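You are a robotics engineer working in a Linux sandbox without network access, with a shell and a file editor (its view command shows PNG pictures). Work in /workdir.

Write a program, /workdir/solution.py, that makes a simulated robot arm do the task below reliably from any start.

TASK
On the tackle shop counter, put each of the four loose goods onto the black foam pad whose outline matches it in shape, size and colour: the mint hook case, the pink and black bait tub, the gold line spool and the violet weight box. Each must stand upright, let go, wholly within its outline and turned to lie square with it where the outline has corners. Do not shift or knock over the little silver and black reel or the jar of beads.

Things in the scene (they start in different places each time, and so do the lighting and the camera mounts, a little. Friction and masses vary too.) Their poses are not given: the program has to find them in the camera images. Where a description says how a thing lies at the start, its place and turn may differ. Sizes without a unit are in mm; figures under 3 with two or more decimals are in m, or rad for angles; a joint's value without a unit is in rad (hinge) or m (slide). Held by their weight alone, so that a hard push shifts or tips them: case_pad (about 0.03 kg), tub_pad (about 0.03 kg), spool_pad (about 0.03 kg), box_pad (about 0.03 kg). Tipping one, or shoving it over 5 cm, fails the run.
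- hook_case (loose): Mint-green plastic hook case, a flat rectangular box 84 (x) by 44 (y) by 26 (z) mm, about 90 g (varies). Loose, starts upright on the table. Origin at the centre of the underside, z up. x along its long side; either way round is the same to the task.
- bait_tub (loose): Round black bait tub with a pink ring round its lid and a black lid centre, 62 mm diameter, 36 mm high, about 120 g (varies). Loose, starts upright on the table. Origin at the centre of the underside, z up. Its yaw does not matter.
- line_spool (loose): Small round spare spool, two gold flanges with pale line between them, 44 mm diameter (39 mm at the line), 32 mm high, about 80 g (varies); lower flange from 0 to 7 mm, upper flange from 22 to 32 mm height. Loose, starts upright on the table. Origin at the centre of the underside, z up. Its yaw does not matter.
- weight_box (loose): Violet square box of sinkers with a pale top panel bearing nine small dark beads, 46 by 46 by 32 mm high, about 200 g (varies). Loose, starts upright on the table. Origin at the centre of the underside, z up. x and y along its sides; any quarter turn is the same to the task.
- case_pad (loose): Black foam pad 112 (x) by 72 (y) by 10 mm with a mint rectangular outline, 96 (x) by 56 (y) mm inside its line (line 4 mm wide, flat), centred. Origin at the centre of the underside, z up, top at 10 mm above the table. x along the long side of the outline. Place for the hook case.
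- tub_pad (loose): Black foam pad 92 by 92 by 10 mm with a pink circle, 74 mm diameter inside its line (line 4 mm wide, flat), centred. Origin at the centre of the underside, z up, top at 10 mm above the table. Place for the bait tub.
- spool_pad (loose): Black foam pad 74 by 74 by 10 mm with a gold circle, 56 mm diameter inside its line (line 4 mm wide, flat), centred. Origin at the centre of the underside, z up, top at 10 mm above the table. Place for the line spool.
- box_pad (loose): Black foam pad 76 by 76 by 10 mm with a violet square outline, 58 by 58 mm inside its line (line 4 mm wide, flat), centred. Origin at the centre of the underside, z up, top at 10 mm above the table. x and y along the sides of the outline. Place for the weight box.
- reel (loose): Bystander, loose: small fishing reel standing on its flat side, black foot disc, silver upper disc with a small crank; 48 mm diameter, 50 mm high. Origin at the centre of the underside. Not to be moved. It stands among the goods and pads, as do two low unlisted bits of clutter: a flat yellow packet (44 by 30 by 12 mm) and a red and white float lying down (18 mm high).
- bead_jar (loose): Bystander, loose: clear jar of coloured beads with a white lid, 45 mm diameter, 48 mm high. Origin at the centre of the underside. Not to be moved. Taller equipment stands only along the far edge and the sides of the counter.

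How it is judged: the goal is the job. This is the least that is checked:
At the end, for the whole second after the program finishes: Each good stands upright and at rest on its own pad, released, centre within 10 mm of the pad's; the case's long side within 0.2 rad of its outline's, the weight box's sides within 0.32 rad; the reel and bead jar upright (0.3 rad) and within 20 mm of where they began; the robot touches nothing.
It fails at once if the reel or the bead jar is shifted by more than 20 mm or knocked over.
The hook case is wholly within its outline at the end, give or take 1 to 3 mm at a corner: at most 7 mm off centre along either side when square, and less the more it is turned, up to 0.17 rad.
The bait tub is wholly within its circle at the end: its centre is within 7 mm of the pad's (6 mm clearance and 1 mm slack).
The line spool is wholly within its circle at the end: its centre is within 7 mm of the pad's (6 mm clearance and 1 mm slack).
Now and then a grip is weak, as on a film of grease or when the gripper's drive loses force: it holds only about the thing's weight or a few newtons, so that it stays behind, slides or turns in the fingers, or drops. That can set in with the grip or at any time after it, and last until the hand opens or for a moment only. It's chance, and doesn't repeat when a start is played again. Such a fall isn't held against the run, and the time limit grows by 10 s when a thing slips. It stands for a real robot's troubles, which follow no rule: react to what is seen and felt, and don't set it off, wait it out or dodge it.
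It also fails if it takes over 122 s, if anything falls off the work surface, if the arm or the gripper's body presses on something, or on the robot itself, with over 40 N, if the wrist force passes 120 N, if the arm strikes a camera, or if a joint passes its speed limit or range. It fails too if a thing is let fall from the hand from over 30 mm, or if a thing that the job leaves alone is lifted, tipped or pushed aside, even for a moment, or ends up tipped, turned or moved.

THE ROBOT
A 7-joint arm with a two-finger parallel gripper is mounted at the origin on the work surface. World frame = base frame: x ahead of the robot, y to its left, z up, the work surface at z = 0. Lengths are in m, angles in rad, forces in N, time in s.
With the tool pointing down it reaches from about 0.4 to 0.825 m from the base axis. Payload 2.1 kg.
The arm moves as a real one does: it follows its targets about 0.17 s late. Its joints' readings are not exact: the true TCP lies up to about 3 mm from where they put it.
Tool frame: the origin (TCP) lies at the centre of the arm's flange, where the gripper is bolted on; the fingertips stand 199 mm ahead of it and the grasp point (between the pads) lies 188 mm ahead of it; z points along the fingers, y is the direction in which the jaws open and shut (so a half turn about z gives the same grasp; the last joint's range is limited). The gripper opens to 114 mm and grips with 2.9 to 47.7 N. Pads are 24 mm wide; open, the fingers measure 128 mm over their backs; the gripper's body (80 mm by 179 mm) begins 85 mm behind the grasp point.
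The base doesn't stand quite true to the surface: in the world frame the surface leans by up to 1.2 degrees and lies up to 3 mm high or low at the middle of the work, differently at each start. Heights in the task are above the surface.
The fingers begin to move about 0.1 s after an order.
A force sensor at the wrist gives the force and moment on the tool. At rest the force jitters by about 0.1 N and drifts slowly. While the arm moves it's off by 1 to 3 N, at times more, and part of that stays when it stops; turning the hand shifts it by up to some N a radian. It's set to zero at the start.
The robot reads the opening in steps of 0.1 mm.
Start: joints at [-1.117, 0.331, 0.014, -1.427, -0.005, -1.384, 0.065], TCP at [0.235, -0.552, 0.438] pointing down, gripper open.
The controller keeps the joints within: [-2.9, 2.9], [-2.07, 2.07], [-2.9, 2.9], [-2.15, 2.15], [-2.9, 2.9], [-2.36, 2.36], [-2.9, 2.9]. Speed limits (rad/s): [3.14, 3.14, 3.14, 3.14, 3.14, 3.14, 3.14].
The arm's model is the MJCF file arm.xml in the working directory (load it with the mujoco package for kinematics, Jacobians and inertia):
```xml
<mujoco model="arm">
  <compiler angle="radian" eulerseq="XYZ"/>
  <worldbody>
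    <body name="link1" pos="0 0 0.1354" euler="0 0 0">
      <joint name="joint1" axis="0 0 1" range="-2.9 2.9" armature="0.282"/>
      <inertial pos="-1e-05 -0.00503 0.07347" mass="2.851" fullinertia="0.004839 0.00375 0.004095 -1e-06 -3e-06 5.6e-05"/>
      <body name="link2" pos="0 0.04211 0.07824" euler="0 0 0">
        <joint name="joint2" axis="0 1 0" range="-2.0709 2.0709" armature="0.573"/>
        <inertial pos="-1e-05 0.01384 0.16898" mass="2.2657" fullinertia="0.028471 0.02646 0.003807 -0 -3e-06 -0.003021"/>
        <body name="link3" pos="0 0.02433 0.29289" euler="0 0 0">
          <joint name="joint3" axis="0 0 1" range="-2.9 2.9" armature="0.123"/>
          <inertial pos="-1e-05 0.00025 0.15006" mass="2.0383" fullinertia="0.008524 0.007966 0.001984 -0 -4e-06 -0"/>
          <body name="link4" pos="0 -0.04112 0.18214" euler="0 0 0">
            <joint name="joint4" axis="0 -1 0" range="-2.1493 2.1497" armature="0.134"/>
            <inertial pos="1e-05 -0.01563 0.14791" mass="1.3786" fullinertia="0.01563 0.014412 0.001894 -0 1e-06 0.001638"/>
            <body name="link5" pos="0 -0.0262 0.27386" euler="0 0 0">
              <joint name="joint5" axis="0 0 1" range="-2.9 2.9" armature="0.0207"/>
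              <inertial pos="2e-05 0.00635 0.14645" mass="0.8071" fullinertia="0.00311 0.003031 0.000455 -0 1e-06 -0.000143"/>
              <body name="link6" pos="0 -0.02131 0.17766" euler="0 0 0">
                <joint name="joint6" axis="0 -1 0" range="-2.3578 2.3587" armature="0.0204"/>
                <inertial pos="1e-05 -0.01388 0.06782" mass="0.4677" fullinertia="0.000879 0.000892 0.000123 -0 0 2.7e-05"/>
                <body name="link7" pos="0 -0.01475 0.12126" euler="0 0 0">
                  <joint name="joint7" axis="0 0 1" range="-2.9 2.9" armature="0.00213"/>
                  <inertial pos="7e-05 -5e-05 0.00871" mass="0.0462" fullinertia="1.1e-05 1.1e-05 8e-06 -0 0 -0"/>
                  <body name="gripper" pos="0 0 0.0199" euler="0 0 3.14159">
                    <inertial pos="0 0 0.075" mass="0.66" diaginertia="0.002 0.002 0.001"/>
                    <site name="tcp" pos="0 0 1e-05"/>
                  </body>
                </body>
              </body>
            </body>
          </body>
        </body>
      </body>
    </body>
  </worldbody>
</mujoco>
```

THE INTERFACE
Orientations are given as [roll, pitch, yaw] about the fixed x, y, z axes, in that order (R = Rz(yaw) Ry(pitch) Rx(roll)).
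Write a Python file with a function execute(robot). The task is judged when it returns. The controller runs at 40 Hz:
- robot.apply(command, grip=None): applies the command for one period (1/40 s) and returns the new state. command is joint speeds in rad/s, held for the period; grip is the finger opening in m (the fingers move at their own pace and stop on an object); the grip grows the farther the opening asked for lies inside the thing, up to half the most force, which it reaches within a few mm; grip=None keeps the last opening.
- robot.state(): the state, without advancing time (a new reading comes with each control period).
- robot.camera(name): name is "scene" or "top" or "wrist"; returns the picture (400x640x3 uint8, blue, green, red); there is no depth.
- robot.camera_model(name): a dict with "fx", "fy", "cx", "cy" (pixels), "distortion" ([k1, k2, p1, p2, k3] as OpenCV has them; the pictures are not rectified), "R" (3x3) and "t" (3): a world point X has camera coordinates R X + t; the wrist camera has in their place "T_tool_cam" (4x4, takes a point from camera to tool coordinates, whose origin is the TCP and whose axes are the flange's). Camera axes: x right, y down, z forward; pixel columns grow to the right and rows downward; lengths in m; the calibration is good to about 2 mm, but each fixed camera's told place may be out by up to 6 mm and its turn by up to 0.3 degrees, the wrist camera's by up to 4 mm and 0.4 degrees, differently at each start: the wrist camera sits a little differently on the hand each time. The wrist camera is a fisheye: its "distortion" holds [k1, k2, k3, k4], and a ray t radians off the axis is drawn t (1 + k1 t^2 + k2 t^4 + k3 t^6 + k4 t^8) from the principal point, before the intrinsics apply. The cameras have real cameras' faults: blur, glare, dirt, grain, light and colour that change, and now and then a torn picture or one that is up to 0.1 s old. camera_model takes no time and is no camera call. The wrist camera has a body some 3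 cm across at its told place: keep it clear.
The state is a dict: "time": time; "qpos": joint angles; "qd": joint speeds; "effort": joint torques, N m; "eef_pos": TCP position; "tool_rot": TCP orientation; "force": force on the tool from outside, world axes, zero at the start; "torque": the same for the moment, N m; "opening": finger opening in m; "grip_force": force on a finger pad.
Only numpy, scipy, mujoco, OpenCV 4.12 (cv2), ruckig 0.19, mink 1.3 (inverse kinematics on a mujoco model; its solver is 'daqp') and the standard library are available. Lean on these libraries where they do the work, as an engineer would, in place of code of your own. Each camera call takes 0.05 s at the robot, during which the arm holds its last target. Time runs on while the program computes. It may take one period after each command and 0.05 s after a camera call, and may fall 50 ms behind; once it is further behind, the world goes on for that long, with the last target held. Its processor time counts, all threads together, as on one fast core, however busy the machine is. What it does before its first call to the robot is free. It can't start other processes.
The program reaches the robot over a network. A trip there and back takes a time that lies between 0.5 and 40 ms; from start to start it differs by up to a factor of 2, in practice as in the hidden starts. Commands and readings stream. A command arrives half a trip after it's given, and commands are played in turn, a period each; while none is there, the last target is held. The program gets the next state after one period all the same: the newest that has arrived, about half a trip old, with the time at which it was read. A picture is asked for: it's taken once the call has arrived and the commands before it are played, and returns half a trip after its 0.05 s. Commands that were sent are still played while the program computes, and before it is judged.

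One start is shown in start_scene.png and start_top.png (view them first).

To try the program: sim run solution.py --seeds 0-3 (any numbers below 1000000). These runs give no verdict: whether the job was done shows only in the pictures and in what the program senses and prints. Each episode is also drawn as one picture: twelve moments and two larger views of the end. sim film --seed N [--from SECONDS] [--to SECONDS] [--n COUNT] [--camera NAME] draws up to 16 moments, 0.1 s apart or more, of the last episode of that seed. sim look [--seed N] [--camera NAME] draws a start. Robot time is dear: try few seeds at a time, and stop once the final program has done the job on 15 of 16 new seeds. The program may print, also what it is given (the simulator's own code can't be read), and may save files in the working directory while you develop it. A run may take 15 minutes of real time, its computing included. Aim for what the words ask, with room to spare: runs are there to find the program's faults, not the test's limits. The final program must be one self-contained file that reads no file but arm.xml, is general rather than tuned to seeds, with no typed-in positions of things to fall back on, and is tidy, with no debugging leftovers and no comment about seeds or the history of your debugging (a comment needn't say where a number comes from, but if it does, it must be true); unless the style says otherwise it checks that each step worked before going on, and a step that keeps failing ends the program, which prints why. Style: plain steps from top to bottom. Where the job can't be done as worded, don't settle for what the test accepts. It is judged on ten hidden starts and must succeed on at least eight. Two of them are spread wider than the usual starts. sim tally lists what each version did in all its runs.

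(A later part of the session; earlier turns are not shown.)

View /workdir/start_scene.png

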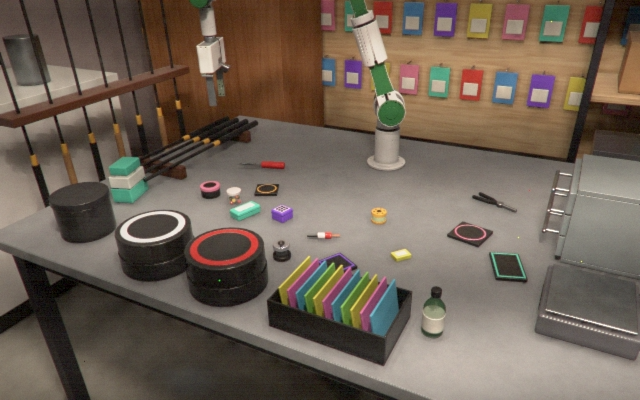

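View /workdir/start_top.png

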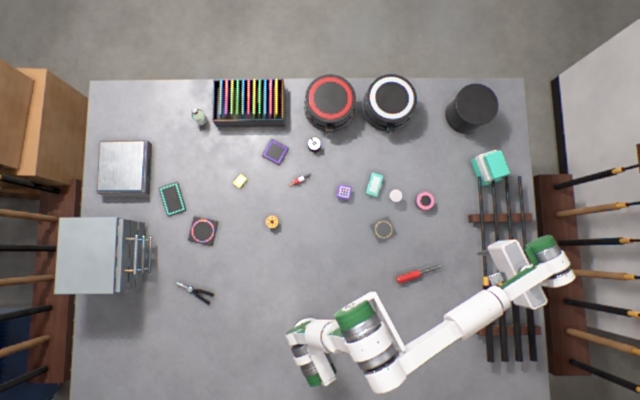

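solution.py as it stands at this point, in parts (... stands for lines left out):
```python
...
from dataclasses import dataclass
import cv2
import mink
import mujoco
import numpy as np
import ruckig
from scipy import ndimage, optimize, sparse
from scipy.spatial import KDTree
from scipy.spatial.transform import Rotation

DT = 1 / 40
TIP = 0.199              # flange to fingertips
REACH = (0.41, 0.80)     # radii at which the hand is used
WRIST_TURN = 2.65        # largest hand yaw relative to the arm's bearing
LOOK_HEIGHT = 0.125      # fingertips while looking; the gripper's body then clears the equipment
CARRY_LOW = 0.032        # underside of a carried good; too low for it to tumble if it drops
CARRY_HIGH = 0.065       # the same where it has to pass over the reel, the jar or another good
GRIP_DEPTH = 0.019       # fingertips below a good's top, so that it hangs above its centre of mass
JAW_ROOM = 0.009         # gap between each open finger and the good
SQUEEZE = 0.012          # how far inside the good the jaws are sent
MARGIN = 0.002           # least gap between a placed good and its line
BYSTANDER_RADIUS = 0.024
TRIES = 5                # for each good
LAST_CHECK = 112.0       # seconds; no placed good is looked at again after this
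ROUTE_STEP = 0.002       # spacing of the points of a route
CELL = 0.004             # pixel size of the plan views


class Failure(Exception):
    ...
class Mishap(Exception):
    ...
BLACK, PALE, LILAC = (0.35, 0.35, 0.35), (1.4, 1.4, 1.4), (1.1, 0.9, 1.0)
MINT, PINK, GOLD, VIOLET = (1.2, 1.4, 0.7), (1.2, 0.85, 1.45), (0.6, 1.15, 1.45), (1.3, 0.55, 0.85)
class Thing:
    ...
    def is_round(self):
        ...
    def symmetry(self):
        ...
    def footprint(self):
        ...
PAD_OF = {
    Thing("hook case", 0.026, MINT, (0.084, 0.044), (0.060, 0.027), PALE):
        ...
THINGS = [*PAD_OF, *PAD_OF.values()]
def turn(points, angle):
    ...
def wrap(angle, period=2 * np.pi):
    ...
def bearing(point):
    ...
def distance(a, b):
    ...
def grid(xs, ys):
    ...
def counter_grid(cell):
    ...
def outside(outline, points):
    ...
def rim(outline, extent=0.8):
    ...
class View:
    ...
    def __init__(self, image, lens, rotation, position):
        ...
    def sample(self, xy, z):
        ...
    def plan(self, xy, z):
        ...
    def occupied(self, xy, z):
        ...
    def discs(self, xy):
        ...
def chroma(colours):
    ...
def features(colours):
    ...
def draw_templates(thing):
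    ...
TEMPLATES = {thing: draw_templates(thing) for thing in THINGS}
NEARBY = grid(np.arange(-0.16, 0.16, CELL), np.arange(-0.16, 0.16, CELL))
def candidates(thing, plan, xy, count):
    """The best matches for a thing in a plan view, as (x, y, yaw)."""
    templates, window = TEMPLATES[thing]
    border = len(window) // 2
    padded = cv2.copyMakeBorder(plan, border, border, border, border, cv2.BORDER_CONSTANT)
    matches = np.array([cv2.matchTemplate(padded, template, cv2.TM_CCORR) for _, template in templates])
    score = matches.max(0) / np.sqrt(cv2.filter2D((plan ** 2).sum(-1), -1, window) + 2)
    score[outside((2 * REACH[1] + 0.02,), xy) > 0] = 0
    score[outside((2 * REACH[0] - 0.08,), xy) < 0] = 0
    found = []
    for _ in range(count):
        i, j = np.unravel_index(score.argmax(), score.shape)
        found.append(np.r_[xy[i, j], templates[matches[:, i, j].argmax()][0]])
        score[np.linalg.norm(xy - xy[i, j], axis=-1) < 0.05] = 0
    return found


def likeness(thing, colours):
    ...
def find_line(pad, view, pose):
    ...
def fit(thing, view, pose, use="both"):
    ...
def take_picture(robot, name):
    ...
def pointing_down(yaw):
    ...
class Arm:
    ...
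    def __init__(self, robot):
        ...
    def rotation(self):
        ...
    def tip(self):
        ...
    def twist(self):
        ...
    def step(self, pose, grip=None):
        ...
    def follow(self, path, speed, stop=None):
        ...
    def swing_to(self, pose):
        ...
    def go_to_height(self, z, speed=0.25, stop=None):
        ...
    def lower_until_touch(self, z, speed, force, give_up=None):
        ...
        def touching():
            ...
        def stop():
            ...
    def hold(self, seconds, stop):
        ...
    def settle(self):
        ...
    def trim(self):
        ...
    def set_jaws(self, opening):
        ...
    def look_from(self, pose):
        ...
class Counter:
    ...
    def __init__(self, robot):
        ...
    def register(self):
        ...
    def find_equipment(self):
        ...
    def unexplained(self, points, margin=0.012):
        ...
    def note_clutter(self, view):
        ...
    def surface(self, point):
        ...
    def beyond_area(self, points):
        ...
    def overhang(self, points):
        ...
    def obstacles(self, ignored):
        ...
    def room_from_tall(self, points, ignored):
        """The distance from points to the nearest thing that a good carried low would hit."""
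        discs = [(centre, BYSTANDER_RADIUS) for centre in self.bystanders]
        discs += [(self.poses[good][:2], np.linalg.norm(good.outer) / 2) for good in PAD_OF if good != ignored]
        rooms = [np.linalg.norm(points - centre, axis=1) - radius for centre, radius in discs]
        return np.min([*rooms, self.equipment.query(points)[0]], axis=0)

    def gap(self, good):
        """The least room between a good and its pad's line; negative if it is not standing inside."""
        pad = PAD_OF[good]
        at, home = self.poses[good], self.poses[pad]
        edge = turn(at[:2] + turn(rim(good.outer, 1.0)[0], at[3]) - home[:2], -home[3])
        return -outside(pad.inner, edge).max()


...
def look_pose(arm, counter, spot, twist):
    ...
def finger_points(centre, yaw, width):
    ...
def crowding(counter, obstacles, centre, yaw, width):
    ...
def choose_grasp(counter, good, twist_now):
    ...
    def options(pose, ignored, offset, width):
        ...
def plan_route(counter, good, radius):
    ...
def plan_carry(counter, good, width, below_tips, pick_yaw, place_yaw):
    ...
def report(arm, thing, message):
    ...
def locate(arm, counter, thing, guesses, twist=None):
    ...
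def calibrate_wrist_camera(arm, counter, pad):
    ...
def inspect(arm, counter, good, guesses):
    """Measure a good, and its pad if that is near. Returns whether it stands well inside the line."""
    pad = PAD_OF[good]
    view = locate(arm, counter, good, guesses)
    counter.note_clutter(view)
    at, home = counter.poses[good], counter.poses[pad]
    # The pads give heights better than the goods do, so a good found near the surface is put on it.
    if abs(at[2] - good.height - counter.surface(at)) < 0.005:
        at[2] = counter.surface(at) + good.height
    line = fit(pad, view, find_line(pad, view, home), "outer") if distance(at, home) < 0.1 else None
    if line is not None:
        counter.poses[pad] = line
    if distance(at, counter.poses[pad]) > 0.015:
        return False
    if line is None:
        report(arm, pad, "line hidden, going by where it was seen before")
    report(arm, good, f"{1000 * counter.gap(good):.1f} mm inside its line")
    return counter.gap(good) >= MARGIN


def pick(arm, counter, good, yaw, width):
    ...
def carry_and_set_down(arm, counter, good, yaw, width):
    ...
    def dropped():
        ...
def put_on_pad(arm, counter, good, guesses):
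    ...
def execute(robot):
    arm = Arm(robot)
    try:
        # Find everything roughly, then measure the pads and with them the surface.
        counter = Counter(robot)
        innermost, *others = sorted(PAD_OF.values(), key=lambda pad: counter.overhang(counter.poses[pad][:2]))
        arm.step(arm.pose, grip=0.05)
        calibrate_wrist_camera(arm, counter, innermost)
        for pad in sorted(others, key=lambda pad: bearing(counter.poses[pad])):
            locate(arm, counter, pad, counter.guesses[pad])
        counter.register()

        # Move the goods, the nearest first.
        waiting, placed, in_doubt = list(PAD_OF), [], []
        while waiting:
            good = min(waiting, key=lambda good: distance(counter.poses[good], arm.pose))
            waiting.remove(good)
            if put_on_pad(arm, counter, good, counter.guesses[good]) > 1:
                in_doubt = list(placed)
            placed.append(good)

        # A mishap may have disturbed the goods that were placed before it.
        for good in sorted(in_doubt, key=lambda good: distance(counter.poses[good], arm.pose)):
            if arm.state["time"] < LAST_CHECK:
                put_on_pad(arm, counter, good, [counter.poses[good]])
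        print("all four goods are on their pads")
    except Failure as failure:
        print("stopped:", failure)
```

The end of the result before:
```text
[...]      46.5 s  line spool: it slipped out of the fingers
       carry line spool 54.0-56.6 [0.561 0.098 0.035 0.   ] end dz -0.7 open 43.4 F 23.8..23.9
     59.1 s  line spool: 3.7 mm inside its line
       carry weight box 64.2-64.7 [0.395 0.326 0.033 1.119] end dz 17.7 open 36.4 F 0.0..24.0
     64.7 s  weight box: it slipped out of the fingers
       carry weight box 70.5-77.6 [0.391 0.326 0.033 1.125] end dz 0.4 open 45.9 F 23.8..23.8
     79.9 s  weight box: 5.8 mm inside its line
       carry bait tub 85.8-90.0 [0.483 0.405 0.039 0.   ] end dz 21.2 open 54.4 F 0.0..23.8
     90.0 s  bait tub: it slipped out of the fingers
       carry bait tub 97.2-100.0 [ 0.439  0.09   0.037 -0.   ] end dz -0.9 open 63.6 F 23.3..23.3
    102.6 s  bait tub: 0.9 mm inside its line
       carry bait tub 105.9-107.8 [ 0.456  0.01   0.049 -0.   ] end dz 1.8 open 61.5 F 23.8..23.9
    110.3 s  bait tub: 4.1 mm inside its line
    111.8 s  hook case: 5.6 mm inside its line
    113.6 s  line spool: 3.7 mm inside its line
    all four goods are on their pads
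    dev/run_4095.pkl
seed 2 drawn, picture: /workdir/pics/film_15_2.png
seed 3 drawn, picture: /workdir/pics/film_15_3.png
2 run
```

```bash
cd /workdir; python - <<'E'
s=open('solution.py').read()
def rep(a,b):
    global s
    assert s.count(a)==1,a
    s=s.replace(a,b)
rep('''    line = fit(pad, view, find_line(pad, view, home), "outer") if distance(at, home) < 0.1 else None
    if line is not None:
''','''    if distance(at, home) > 0.1:
        return False
    line = fit(pad, view, home, "outer")
    if line is None:
        line = fit(pad, view, find_line(pad, view, home), "outer")
    if line is not None:
''')
rep('''    score[outside((2 * REACH[1] + 0.02,), xy) > 0] = 0
    score[outside((2 * REACH[0] - 0.08,), xy) < 0] = 0
''','''    radii = np.linalg.norm(xy, axis=-1)
    score[(np.abs(radii - np.clip(radii, *REACH)) > 0.035) | (np.abs(xy[..., 1]) > SEARCH_WIDTH / 2)] = 0
''')
rep("WRIST_TURN = 2.65 ","SEARCH_WIDTH = 1.16      # of the strip of counter in which things are sought\nWRIST_TURN = 2.65 ")
rep("BYSTANDER_RADIUS = 0.024\n","BYSTANDER_RADIUS = 0.024  # the reel; the jar is a little smaller\n")
rep("        arm.step(arm.pose, grip=0.05)\n","")
rep('''        counter = Counter(robot)
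''','''        counter = Counter(robot)
        arm.step(arm.pose, grip=0.05)      # a narrow hand keeps clear of the equipment more easily
''')
rep('''    def gap(self, good):
        """The least room between a good and its pad's line; negative if it is not standing inside."""''','''    def gap(self, good):
        """The least room between a good and its pad's line; negative if it reaches over the line."""''')
open('solution.py','w').write(s)
E
cat solution.py; awk 'length>120' solution.py; sim run solution.py --seeds 100-103
```

```text
"""Put the four tackle-shop goods onto their foam pads.

The top camera gives the rough layout, the wrist camera measures each thing from straight
above, and every placement is checked in a picture and redone if it is not well inside the line.
"""
from dataclasses import dataclass

import cv2
import mink
import mujoco
import numpy as np
import ruckig
from scipy import ndimage, optimize, sparse
from scipy.spatial import KDTree
from scipy.spatial.transform import Rotation

DT = 1 / 40
TIP = 0.199              # flange to fingertips
REACH = (0.41, 0.80)     # radii at which the hand is used
SEARCH_WIDTH = 1.16      # of the strip of counter in which things are sought
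WRIST_TURN = 2.65        # largest hand yaw relative to the arm's bearing
LOOK_HEIGHT = 0.125      # fingertips while looking; the gripper's body then clears the equipment
CARRY_LOW = 0.032        # underside of a carried good; too low for it to tumble if it drops
CARRY_HIGH = 0.065       # the same where it has to pass over the reel, the jar or another good
GRIP_DEPTH = 0.019       # fingertips below a good's top, so that it hangs above its centre of mass
JAW_ROOM = 0.009         # gap between each open finger and the good
SQUEEZE = 0.012          # how far inside the good the jaws are sent
MARGIN = 0.002           # least gap between a placed good and its line
BYSTANDER_RADIUS = 0.024  # the reel; the jar is a little smaller
TRIES = 5                # for each good
LAST_CHECK = 112.0       # seconds; no placed good is looked at again after this
ROUTE_STEP = 0.002       # spacing of the points of a route
CELL = 0.004             # pixel size of the plan views


class Failure(Exception):
    """A step that keeps failing."""


class Mishap(Exception):
    """A try that went wrong and is worth repeating."""


# ---------------------------------------------------------------- the things

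# Colours are blue, green, red, relative to the grey counter.
BLACK, PALE, LILAC = (0.35, 0.35, 0.35), (1.4, 1.4, 1.4), (1.1, 0.9, 1.0)
MINT, PINK, GOLD, VIOLET = (1.2, 1.4, 0.7), (1.2, 0.85, 1.45), (0.6, 1.15, 1.45), (1.3, 0.55, 0.85)


@dataclass(frozen=True)
class Thing:
    """Seen from above, every good and pad is a coloured band between two concentric outlines.

    An outline is (diameter,) or (length, width). A pose is (x, y, z of the top face, yaw).
    """
    name: str
    height: float
    colour: tuple
    outer: tuple
    inner: tuple
    fill: tuple
    foam: tuple = None

    @property
    def is_round(self):
        return len(self.outer) == 1

    @property
    def symmetry(self):
        return np.pi if self.outer[0] != self.outer[-1] else np.pi / 2

    @property
    def footprint(self):
        return self.foam or self.outer


PAD_OF = {
    Thing("hook case", 0.026, MINT, (0.084, 0.044), (0.060, 0.027), PALE):
        Thing("case pad", 0.01, MINT, (0.104, 0.064), (0.096, 0.056), BLACK, (0.112, 0.072)),
    Thing("bait tub", 0.036, PINK, (0.063,), (0.040,), BLACK):
        Thing("tub pad", 0.01, PINK, (0.082,), (0.074,), BLACK, (0.092, 0.092)),
    Thing("line spool", 0.032, GOLD, (0.044,), (0.012,), BLACK):
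        Thing("spool pad", 0.01, GOLD, (0.064,), (0.056,), BLACK, (0.074, 0.074)),
    Thing("weight box", 0.032, VIOLET, (0.046, 0.046), (0.036, 0.036), LILAC):
        Thing("box pad", 0.01, VIOLET, (0.066, 0.066), (0.058, 0.058), BLACK, (0.076, 0.076)),
}
THINGS = [*PAD_OF, *PAD_OF.values()]


def turn(points, angle):
    c, s = np.cos(angle), np.sin(angle)
    return np.asarray(points) @ np.array([[c, s], [-s, c]])


def wrap(angle, period=2 * np.pi):
    return (angle + period / 2) % period - period / 2


def bearing(point):
    return np.arctan2(point[1], point[0])


def distance(a, b):
    return np.hypot(a[0] - b[0], a[1] - b[1])


def grid(xs, ys):
    return np.stack(np.meshgrid(xs, ys, indexing="ij"), -1)


def counter_grid(cell):
    return grid(np.arange(0.05, 0.88, cell), np.arange(-0.7, 0.7, cell))


def outside(outline, points):
    """How far points lie outside an outline centred on the origin; negative inside."""
    if len(outline) == 1:
        return np.linalg.norm(points, axis=-1) - outline[0] / 2
    return (np.abs(points) - np.array(outline) / 2).max(-1)


def rim(outline, extent=0.8):
    """Points along an outline, and their outward normals."""
    if len(outline) == 1:
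        angles = np.linspace(0, 2 * np.pi, 48, endpoint=False)
        normals = np.c_[np.cos(angles), np.sin(angles)]
        return normals * outline[0] / 2, normals
    normals = np.repeat([[1.0, 0], [0, 1], [-1, 0], [0, -1]], 12, axis=0)
    along = np.tile(np.linspace(-extent, extent, 12), 4)[:, None] * normals[:, ::-1]
    return (normals + along) * np.array(outline) / 2, normals


# ---------------------------------------------------------------- vision

class View:
    """A picture together with the lens and the pose (camera to world) it was taken with."""

    def __init__(self, image, lens, rotation, position):
        self.image, self.lens, self.rotation, self.position = image, lens, rotation, position

    def sample(self, xy, z):
        """The colours seen at a 2-D array of points on the level z."""
        points = np.dstack([xy, np.full(xy.shape[:2], z)])
        rays = ((points - self.position) @ self.rotation).reshape(-1, 1, 3)
        lens = self.lens
        matrix = np.array([[lens["fx"], 0, lens["cx"]], [0, lens["fy"], lens["cy"]], [0, 0, 1]])
        project = cv2.fisheye.projectPoints if "T_tool_cam" in lens else cv2.projectPoints
        pixels = project(rays, np.zeros(3), np.zeros(3), matrix, np.asarray(lens["distortion"]))[0]
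        return cv2.remap(self.image, pixels.reshape(xy.shape).astype(np.float32), None,
                         cv2.INTER_LINEAR, borderMode=cv2.BORDER_REPLICATE)

    def plan(self, xy, z):
        """A plan view as features that are zero on the bare counter, whatever the light."""
        colours = self.sample(xy, z)
        counter = cv2.medianBlur(colours.astype(np.uint8), 51).astype(np.float32)
        return features(cv2.GaussianBlur(colours, (0, 0), 0.6) / (cv2.GaussianBlur(counter, (0, 0), 4) + 0.5))

    def occupied(self, xy, z):
        """The points that are coloured, brighter than their surroundings or darker than a shadow."""
        plan = self.plan(xy, z)
        light, colour = plan[..., 0], np.linalg.norm(plan[..., 1:], axis=-1)
        surroundings = cv2.resize(ndimage.percentile_filter(light[::3, ::3], 70, size=11), light.shape[::-1])
        grain = np.median(np.abs(light - cv2.GaussianBlur(light, (0, 0), 2)))
        mask = (light > surroundings + 0.025 + 2 * grain) | (light < surroundings - 0.36)
        mask |= colour > 0.15 + 3 * np.median(colour)
        return xy[ndimage.binary_opening(mask, np.ones((2, 2)))]

    def discs(self, xy):
        """The centres of all that may be the reel or the jar: spots ringed by edges that face outwards."""
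        cell = xy[1, 0, 0] - xy[0, 0, 0]
        light = cv2.GaussianBlur(self.sample(xy, 0.045).mean(-1), (0, 0), 0.0024 / cell)
        along_x, along_y = np.gradient(np.log(light + 5))
        slope = along_x + 1j * along_y
        # Squaring makes an edge count the same whichever of its sides is the brighter.
        edges = slope ** 2 / (np.abs(slope) ** 2 + (2 * np.median(np.abs(slope))) ** 2 + 1e-12)
        steps = np.arange(-15, 16) * cell
        offsets = grid(steps, steps) @ [1, 1j]
        ring = np.exp(-((np.abs(offsets) - 0.021) / 0.003) ** 2)
        ring = ring / ring.sum() * np.exp(2j * np.angle(offsets))
        score = cv2.filter2D(edges.real, -1, ring.real) + cv2.filter2D(edges.imag, -1, ring.imag)
        return xy[(score > 0.4) & (score == ndimage.maximum_filter(score, 11))]


def chroma(colours):
    blue, green, red = np.moveaxis(np.asarray(colours), -1, 0)
    return np.stack([red - green, blue - (green + red) / 2], -1)


def features(colours):
    return np.dstack([np.clip(colours.mean(-1) - 1, -0.6, 0.25) * 0.7, 2 * chroma(colours)]).astype(np.float32)


def draw_templates(thing):
    """A thing's plan view at each yaw, as it looks in plain light, overexposed and under glare."""
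    radius = np.linalg.norm(thing.footprint) / 2 + 0.008
    size = 2 * int(radius / CELL) + 1
    steps = (np.arange(4 * size) - (4 * size - 1) / 2) * CELL / 4
    xy = grid(steps, steps)
    yaws = [0.0] if len(thing.footprint) == 1 else np.arange(0, thing.symmetry - 0.01, np.pi / 12)
    templates = []
    for yaw in yaws:
        plain = np.ones((*xy.shape[:2], 3), np.float32)
        for outline, colour in (thing.footprint, BLACK), (thing.outer, thing.colour), (thing.inner, thing.fill):
            plain[outside(outline, turn(xy, -yaw)) < 0] = colour
        washed = np.maximum(plain, 0.8) if thing.foam else np.minimum(plain * 1.15, 1.1)
        washed[(plain == 1).all(-1)] = 1
        for look in plain, washed:
            small = cv2.resize(look, (size, size), interpolation=cv2.INTER_AREA)
            template = features(cv2.GaussianBlur(small, (0, 0), 0.8))
            templates.append((yaw, template / np.linalg.norm(template)))
    return templates, (np.linalg.norm(xy[2::4, 2::4], axis=-1) < radius).astype(np.float32)


TEMPLATES = {thing: draw_templates(thing) for thing in THINGS}
NEARBY = grid(np.arange(-0.16, 0.16, CELL), np.arange(-0.16, 0.16, CELL))


def candidates(thing, plan, xy, count):
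    """The best matches for a thing in a plan view, as (x, y, yaw)."""
    templates, window = TEMPLATES[thing]
    border = len(window) // 2
    padded = cv2.copyMakeBorder(plan, border, border, border, border, cv2.BORDER_CONSTANT)
    matches = np.array([cv2.matchTemplate(padded, template, cv2.TM_CCORR) for _, template in templates])
    score = matches.max(0) / np.sqrt(cv2.filter2D((plan ** 2).sum(-1), -1, window) + 2)
    radii = np.linalg.norm(xy, axis=-1)
    score[(np.abs(radii - np.clip(radii, *REACH)) > 0.035) | (np.abs(xy[..., 1]) > SEARCH_WIDTH / 2)] = 0
    found = []
    for _ in range(count):
        i, j = np.unravel_index(score.argmax(), score.shape)
        found.append(np.r_[xy[i, j], templates[matches[:, i, j].argmax()][0]])
        score[np.linalg.norm(xy - xy[i, j], axis=-1) < 0.05] = 0
    return found


def likeness(thing, colours):
    """How much of a thing's hue there is in the colours."""
    return chroma(colours) @ chroma(thing.colour) / np.linalg.norm(chroma(thing.colour))


def find_line(pad, view, pose):
    """The rough pose of a pad that may have been shoved from pose and may have a good on it."""
    steps = np.arange(-80, 81) * 0.0015
    xy = grid(steps, steps)
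    picture = likeness(pad, view.sample(xy + pose[:2], pose[2])).astype(np.float32)
    best = []
    for yaw in pose[3] + np.radians([0] if pad.is_round else range(-30, 31, 5)):
        beyond = outside(pad.outer, turn(xy[32:-32, 32:-32], -yaw))
        template = np.where(np.abs(beyond) < 0.004, -np.sign(beyond), 0).astype(np.float32)
        _, score, _, (j, i) = cv2.minMaxLoc(cv2.matchTemplate(picture, template, cv2.TM_CCORR))
        best.append((score, *(pose[:2] + xy[i + 48, j + 48]), pose[2], yaw))
    return np.array(max(best)[1:])


def fit(thing, view, pose, use="both"):
    """Fit the "inner", the "outer" or "both" edges of a thing's band; None if they are not there.

    Both edges together give the apparent size and so the height; one alone leaves it as it is.
    """
    outer, inner = (thing.outer, 1), (thing.inner, -1)
    passes = {"both": [([inner], 0.007), ([inner], 0.005), ([inner, outer], 0.0035), ([inner, outer], 0.002)],
              "inner": [([inner], 0.007), ([inner], 0.005), ([inner], 0.003)],
              "outer": [([outer], 0.004), ([outer], 0.003), ([outer], 0.002)]}[use]
    pose = np.array(pose, float)
    for edges, reach in passes:
        points, normals = turn(np.concatenate([rim(outline) for outline, _ in edges], axis=1), pose[3])
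        side = np.repeat([sign for _, sign in edges], len(points) // len(edges))
        steps = np.arange(-reach - 0.002, reach + 0.00205, 0.0001)
        colours = view.sample(pose[:2] + points[:, None] + normals[:, None] * steps[:, None], pose[2])
        fall = -side[:, None] * ndimage.gaussian_filter1d(likeness(thing, colours), 7, order=1)[:, 20:-20]
        offset, strength = steps[20:-20][fall.argmax(1)], fall.max(1)
        seen = (strength > 0.2 * np.percentile(strength, 75)) & (np.abs(offset) < reach - 0.00005)
        if seen.mean() < 0.4:
            return None
        # Unknowns: shift in x and y, turn, growth, and the band's widening by blur.
        effect = np.c_[normals, points[:, 0] * normals[:, 1] - points[:, 1] * normals[:, 0],
                       (points * normals).sum(1) * (len(edges) - 1), side]
        change = optimize.least_squares(
            lambda c: 1000 * np.r_[(effect @ c - offset)[seen], 0.002 * c[2:4]],
            np.zeros(5), loss="soft_l1", f_scale=0.3, x_scale=[1, 1, 30, 30, 1]).x
        pose += [change[0], change[1], 0, change[2]]
        pose[:3] = view.position + (pose[:3] - view.position) / (1 + change[3])
    agreeing = seen & (np.abs(effect @ change - offset) < (0.0012 if use == "inner" else 0.0008))
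    return pose if agreeing.mean() > 0.65 else None


def take_picture(robot, name):
    """The median of three frames, which removes a torn or stale one and some grain."""
    a, b, c = (robot.camera(name) for _ in range(3))
    return np.maximum(np.minimum(a, b), np.minimum(np.maximum(a, b), c)).astype(np.float32)


# ---------------------------------------------------------------- the arm

def pointing_down(yaw):
    return Rotation.from_euler("xyz", [np.pi, 0, yaw]).as_matrix()


class Arm:
    """Moves the downward-pointing hand. A hand pose is (fingertip x, y, z, yaw)."""

    def __init__(self, robot):
        spec = mujoco.MjSpec.from_file("arm.xml")
        spec.body("gripper").add_site(name="tip", pos=[0, 0, TIP])
        model = spec.compile()
        model.jnt_range[:] *= 0.99
        self.ik = mink.Configuration(model)
        self.ik_limits = [mink.ConfigurationLimit(model)]
        self.tip_task = mink.FrameTask("tip", "site", position_cost=1.0, orientation_cost=0.1)
        self.elbow_task = mink.PostureTask(model, cost=[0, 0, 0.3, 0, 0, 0, 0])
        self.elbow_task.set_target(np.zeros(7))

        self.robot = robot
        self.state = robot.state()
        self.target = self.state["qpos"].copy()
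        self.ik.update(self.target)
        self.pose = np.r_[self.tip, self.state["tool_rot"][2]]
        self.lens = robot.camera_model("wrist")
        self.camera_mount = np.array(self.lens["T_tool_cam"])

    @property
    def rotation(self):
        return Rotation.from_euler("xyz", self.state["tool_rot"]).as_matrix()

    @property
    def tip(self):
        return self.state["eef_pos"] + TIP * self.rotation[:, 2]

    @property
    def twist(self):
        """The hand's yaw relative to the arm's bearing."""
        return self.pose[3] - bearing(self.pose)

    def step(self, pose, grip=None):
        self.pose = np.array(pose)
< truncated lines 336-507 >
...home[3])
        return -outside(pad.inner, edge).max()


# ---------------------------------------------------------------- planning

def look_pose(arm, counter, spot, twist):
    """A hand pose near the given twist with the camera straight above a spot and the fingers clear."""
    twists = np.linspace(-WRIST_TURN, WRIST_TURN, 53)
    yaws = bearing(spot) + twists
    tips = np.array([spot[:2] - (pointing_down(yaw) @ arm.camera_mount[:3, 3])[:2] for yaw in yaws])
    radii = np.linalg.norm(tips, axis=1)
    cost = np.abs(twists - twist) + 100 * np.abs(radii - np.clip(radii, *REACH))
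    cost += 100 * np.maximum(counter.overhang(tips) + 0.08, 0)
    cost += 100 * (np.abs(yaws - np.arctan2(tips[:, 1], tips[:, 0])) > WRIST_TURN)
    return np.r_[tips[cost.argmin()], counter.surface(spot) + LOOK_HEIGHT, yaws[cost.argmin()]]


def finger_points(centre, yaw, width):
    """Where the open fingers stand around a good."""
    inner = width / 2 + JAW_ROOM
    points = grid([-0.012, 0, 0.012], [-inner - 0.012, -inner, inner, inner + 0.012])
    return centre[:2] + turn(points.reshape(-1, 2), yaw)


def crowding(counter, obstacles, centre, yaw, width):
    """A cost, in metres, for the open fingers being near things and the hand's body near the equipment."""
    body_and_camera = np.r_[grid([-0.04, 0.04], [-0.09, 0.09]).reshape(-1, 2), [[0.09, 0.02]]]
    room = obstacles.query(finger_points(centre, yaw, width))[0].min()
    overhang = counter.overhang(centre[:2] + turn(body_and_camera, yaw)).max()
    return 4 * max(0.015 - room, 0) + max(overhang, 0)


def choose_grasp(counter, good, twist_now):
    """The hand's yaw at the good and at its pad, and the width between the jaws."""
    pad = PAD_OF[good]
    at, home = counter.poses[good], counter.poses[pad]
    beneath = [pad] if distance(at, home) < 0.02 else []

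    def options(pose, ignored, offset, width):
        """(cost, twist) of each way to stand the hand at a pose."""
        obstacles = counter.obstacles(ignored)
        yaws = pose[3] + offset + np.arange(0, 2 * np.pi - 0.01, np.pi / 12 if good.is_round else good.symmetry)
        return [(crowding(counter, obstacles, pose, yaw, width), wrap(yaw - bearing(pose)))
                for yaw in yaws if abs(wrap(yaw - bearing(pose))) <= WRIST_TURN]

    grips = [(0, good.outer[-1], 0)]
    if good.outer[0] != good.outer[-1]:
        grips.append((np.pi / 2, good.outer[0], 0.025))      # across the long side only when crowded
    plans = []
    for offset, width, penalty in grips:
        places = options(home, [good, pad], offset, width)
        for pick_cost, pick in options(at, [good, *beneath], offset, width):
            for place_cost, place in places:
                turning = abs(pick - twist_now) + abs(place - pick)
                plans.append((pick_cost + place_cost + penalty + 0.003 * turning, pick, place, width))
    _, pick, place, width = min(plans)
    return bearing(at) + pick, bearing(home) + place, width


def plan_route(counter, good, radius):
    """Evenly spaced points from a good to its pad, over bare counter as far as possible in case it drops."""
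    start, goal = counter.poses[good][:2], counter.poses[PAD_OF[good]][:2]
    points = counter_grid(0.01).reshape(-1, 2)
    wanted = radius + 0.03
    room = counter.obstacles([good, PAD_OF[good]]).query(points, distance_upper_bound=wanted)[0]
    radii = np.linalg.norm(points, axis=1)
    cost = 1 + 12 * np.clip(1 - room / wanted, 0, 1) ** 2
    cost += 12 * np.clip(1 - counter.room_from_tall(points, good) / wanted, 0, 1)
    cost += 1000 * np.abs(radii - np.clip(radii, REACH[0] + 0.02, REACH[1] - 0.03))
    cost += 100 * np.maximum(counter.overhang(points) + 0.05, 0)
    a, b = KDTree(points).query_pairs(0.023, output_type="ndarray").T
    graph = sparse.csr_matrix((np.linalg.norm(points[a] - points[b], axis=1) * (cost[a] + cost[b]), (a, b)),
                              shape=(len(points),) * 2)
    node, last = (np.linalg.norm(points - end, axis=1).argmin() for end in (start, goal))
    towards_goal = sparse.csgraph.dijkstra(graph, directed=False, indices=last, return_predecessors=True)[1]
    route = [start]
    while node != last and (node := towards_goal[node]) != last:
        route.append(points[node])
    route = np.array([*route, goal])

    along = np.r_[0, np.cumsum(np.linalg.norm(np.diff(route, axis=0), axis=1) + 1e-6)]
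    even = np.linspace(0, along[-1], max(round(along[-1] / ROUTE_STEP), 10))
    route = np.transpose([np.interp(even, along, column) for column in route.T])
    padded = np.pad(route, ((40, 40), (0, 0)), mode="reflect", reflect_type="odd")
    return ndimage.gaussian_filter1d(padded, 9, axis=0)[40:-40]


def plan_carry(counter, good, width, below_tips, pick_yaw, place_yaw):
    """Hand poses along the route: low, but rising wherever the good or a finger would come near a tall thing."""
    radius = max(np.linalg.norm(good.outer) / 2, width / 2 + 0.014)
    route = plan_route(counter, good, radius)
    near_tall = counter.room_from_tall(route, good) < radius + 0.016
    ramp = round(0.05 / ROUTE_STEP) | 1
    raised = ndimage.uniform_filter1d(ndimage.maximum_filter1d(near_tall * 1.0, ramp), ramp, mode="nearest")
    heights = counter.surface(route.T) + below_tips + CARRY_LOW + (CARRY_HIGH - CARRY_LOW) * raised
    # The hand turns mostly in the middle of the way, away from what stands near either end.
    share = np.linspace(0, 1, len(route))
    first, final = pick_yaw - bearing(route[0]), place_yaw - bearing(route[-1])
    twists = first + (final - first) * share ** 2 * (3 - 2 * share)
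    return np.c_[route, heights, bearing(route.T) + twists]


# ---------------------------------------------------------------- steps

def report(arm, thing, message):
    print(f"{arm.state['time']:5.1f} s  {thing.name}: {message}")


def locate(arm, counter, thing, guesses, twist=None):
    """Measure a thing from straight above, trying each guess in turn. Returns the view used."""
    for guess in guesses:
        for _ in range(3):
            view = arm.look_from(look_pose(arm, counter, guess, arm.twist if twist is None else twist))
            xy = NEARBY + guess[:2]
            matches = [np.insert(match, 2, guess[2]) for match in candidates(thing, view.plan(xy, guess[2]), xy, 2)]
            # A good that leans on a pad's edge shows a side, which leaves only its inner edge true.
            fits = (fit(thing, view, start, use) for use in (["both"] if thing.foam else ["both", "inner"])
                    for start in (matches[0], guess, matches[1]))
            pose = next((p for p in fits if p is not None and abs(p[2] - guess[2]) < 0.025), None)
            if pose is not None and distance(pose, view.position) < 0.03:
                counter.poses[thing] = pose
                return view
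            if pose is None and distance(matches[0], guess) < 0.03:
                break
            guess = matches[0] if pose is None else pose
    raise Failure(f"the {thing.name} is not to be seen standing upright")


def calibrate_wrist_camera(arm, counter, pad):
    """Measure a pad with the hand turned both ways: the difference is the error of the camera's mount."""
    seen, rotations = [], []
    for twist in -np.pi / 2, np.pi / 2:
        locate(arm, counter, pad, [counter.poses[pad], *counter.guesses[pad][1:]], twist)
        seen.append(counter.poses[pad][:2])
        rotations.append(arm.rotation[:2, :2])
    error = np.linalg.solve(rotations[1] - rotations[0], seen[0] - seen[1])
    if np.linalg.norm(error) > 0.012:
        raise Failure(f"two views of the {pad.name} disagree")
    arm.camera_mount[:2, 3] += error
    counter.poses[pad][:2] += rotations[1] @ error


def inspect(arm, counter, good, guesses):
    """Measure a good, and its pad if that is near. Returns whether it stands well inside the line."""
    pad = PAD_OF[good]
    view = locate(arm, counter, good, guesses)
    counter.note_clutter(view)
    at, home = counter.poses[good], counter.poses[pad]
    # The pads give heights better than the goods do, so a good found near the surface is put on it.
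    if abs(at[2] - good.height - counter.surface(at)) < 0.005:
        at[2] = counter.surface(at) + good.height
    if distance(at, home) > 0.1:
        return False
    line = fit(pad, view, home, "outer")
    if line is None:
        line = fit(pad, view, find_line(pad, view, home), "outer")
    if line is not None:
        counter.poses[pad] = line
    if distance(at, counter.poses[pad]) > 0.015:
        return False
    if line is None:
        report(arm, pad, "line hidden, going by where it was seen before")
    report(arm, good, f"{1000 * counter.gap(good):.1f} mm inside its line")
    return counter.gap(good) >= MARGIN


def pick(arm, counter, good, yaw, width):
    """Go down around a good and grip it."""
    at = counter.poses[good]
    arm.step(arm.pose, width + 2 * JAW_ROOM)
    arm.swing_to([*at[:2], arm.pose[2], yaw])
    arm.set_jaws(width + 2 * JAW_ROOM)
    if not arm.lower_until_touch(at[2] + 0.012, 0.2, 10):
        arm.trim()
        arm.lower_until_touch(at[2] - GRIP_DEPTH, 0.06, 6)
    if at[2] - arm.tip[2] < GRIP_DEPTH / 3:
        counter.clutter = np.r_[counter.clutter, finger_points(at, yaw, width)]
        raise Mishap("the way down is blocked")
    arm.set_jaws(width - SQUEEZE)
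    if not -0.006 < arm.state["opening"] - width < 0.008:
        raise Mishap("the jaws did not close on it")


def carry_and_set_down(arm, counter, good, yaw, width):
    """Lift the gripped good, take it over its pad and lower it until it is felt to stand."""
    at, home = counter.poses[good], counter.poses[PAD_OF[good]]
    below_tips = good.height - (at[2] - arm.tip[2])
    path = plan_carry(counter, good, width, below_tips, arm.pose[3], yaw)

    def dropped():
        return arm.state["opening"] < width - 0.7 * SQUEEZE and arm.state["grip_force"] < 2

    # The slow last stretch allows for the good having slid down in the fingers.
    held = (arm.go_to_height(path[0, 2], 0.15, dropped) and arm.follow(path, 0.2, dropped)
            and arm.go_to_height(home[2] + below_tips + GRIP_DEPTH + 0.002, 0.15, dropped))
    if not held:
        raise Mishap("it slipped out of the fingers")
    arm.trim()
    if dropped() or not arm.lower_until_touch(home[2] + below_tips - 0.008, 0.025, 3, dropped):
        raise Mishap("it slipped out of the fingers" if dropped() else "the pad was not felt")


def put_on_pad(arm, counter, good, guesses):
    """Move a good until it is seen well inside its line. Returns the number of tries that took."""
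    tries = 0
    while not inspect(arm, counter, good, guesses):
        if tries == TRIES:
            raise Failure(f"the {good.name} is not inside its line after {TRIES} tries")
        tries += 1
        pick_yaw, place_yaw, width = choose_grasp(counter, good, arm.twist)
        on_pad = counter.poses[PAD_OF[good]] + [0, 0, good.height, 0]
        try:
            pick(arm, counter, good, pick_yaw, width)
            carry_and_set_down(arm, counter, good, place_yaw, width)
            guesses = [on_pad]
        except Mishap as mishap:
            report(arm, good, mishap)
            here = np.r_[arm.tip[:2], counter.surface(arm.tip) + good.height, on_pad[3]]
            guesses = [here, counter.poses[good], on_pad]
        arm.set_jaws(width + 2 * JAW_ROOM)
        arm.go_to_height(counter.surface(arm.pose) + LOOK_HEIGHT)
    return tries


def execute(robot):
    arm = Arm(robot)
    try:
        # Find everything roughly, then measure the pads and with them the surface.
        counter = Counter(robot)
        arm.step(arm.pose, grip=0.05)      # a narrow hand keeps clear of the equipment more easily
        innermost, *others = sorted(PAD_OF.values(), key=lambda pad: counter.overhang(counter.poses[pad][:2]))
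        calibrate_wrist_camera(arm, counter, innermost)
        for pad in sorted(others, key=lambda pad: bearing(counter.poses[pad])):
            locate(arm, counter, pad, counter.guesses[pad])
        counter.register()

        # Move the goods, the nearest first.
        waiting, placed, in_doubt = list(PAD_OF), [], []
        while waiting:
            good = min(waiting, key=lambda good: distance(counter.poses[good], arm.pose))
            waiting.remove(good)
            if put_on_pad(arm, counter, good, counter.guesses[good]) > 1:
                in_doubt = list(placed)
            placed.append(good)

        # A mishap may have disturbed the goods that were placed before it.
        for good in sorted(in_doubt, key=lambda good: distance(counter.poses[good], arm.pose)):
            if arm.state["time"] < LAST_CHECK:
                put_on_pad(arm, counter, good, [counter.poses[good]])
        print("all four goods are on their pads")
    except Failure as failure:
        print("stopped:", failure)
seed 100: ran (83.15 s, 0.97 s of it while the program computed)
  peaks (forces smoothed over 0.04 s; joint_speed as a share of its limit): {'wrist_N': 11.44, 'joint_speed': 0.64}
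  printed:
     24.5 s  bait tub: 3.7 mm inside its line
     36.9 s  hook case: 5.5 mm inside its line
     42.4 s  line spool: it slipped out of the fingers
     58.9 s  line spool: 4.3 mm inside its line
     64.3 s  weight box: it slipped out of the fingers
     75.5 s  weight box: 5.0 mm inside its line
     77.1 s  bait tub: 3.8 mm inside its line
     79.0 s  line spool: 4.4 mm inside its line
     81.7 s  hook case: 5.5 mm inside its line
    all four goods are on their pads
seed 101: ran (62.97 s, 0.89 s of it while the program computed)
  peaks (forces smoothed over 0.04 s; joint_speed as a share of its limit): {'wrist_N': 8.87, 'joint_speed': 0.66}
  printed:
     20.8 s  hook case: 5.6 mm inside its line
     37.2 s  weight box: 5.1 mm inside its line
     48.7 s  line spool: 4.8 mm inside its line
     61.5 s  bait tub: 3.3 mm inside its line
    all four goods are on their pads
seed 102: ran (64.49 s, 0.88 s of it while the program computed)
  peaks (forces smoothed over 0.04 s; joint_speed as a share of its limit): {'wrist_N': 11.67, 'joint_speed': 0.65}
  printed:
     22.0 s  bait tub: 5.0 mm inside its line
     37.6 s  line spool: 4.1 mm inside its line
     48.9 s  hook case: 4.7 mm inside its line
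     63.0 s  weight box: 5.4 mm inside its line
    all four goods are on their pads
seed 103: ran (63.32 s, 0.47 s of it while the program computed)
  peaks (forces smoothed over 0.04 s; joint_speed as a share of its limit): {'wrist_N': 8.62, 'joint_speed': 0.65}
  printed:
     25.3 s  weight box: 4.1 mm inside its line
     38.0 s  hook case: 5.4 mm inside its line
     49.3 s  bait tub: 3.0 mm inside its line
     61.9 s  line spool: 4.4 mm inside its line
    all four goods are on their pads
seed 100 drawn, picture: /workdir/pics/film_19_100.png
seed 101 drawn, picture: /workdir/pics/film_19_101.png
seed 102 drawn, picture: /workdir/pics/film_19_102.png
seed 103 drawn, picture: /workdir/pics/film_19_103.png
4 run
```

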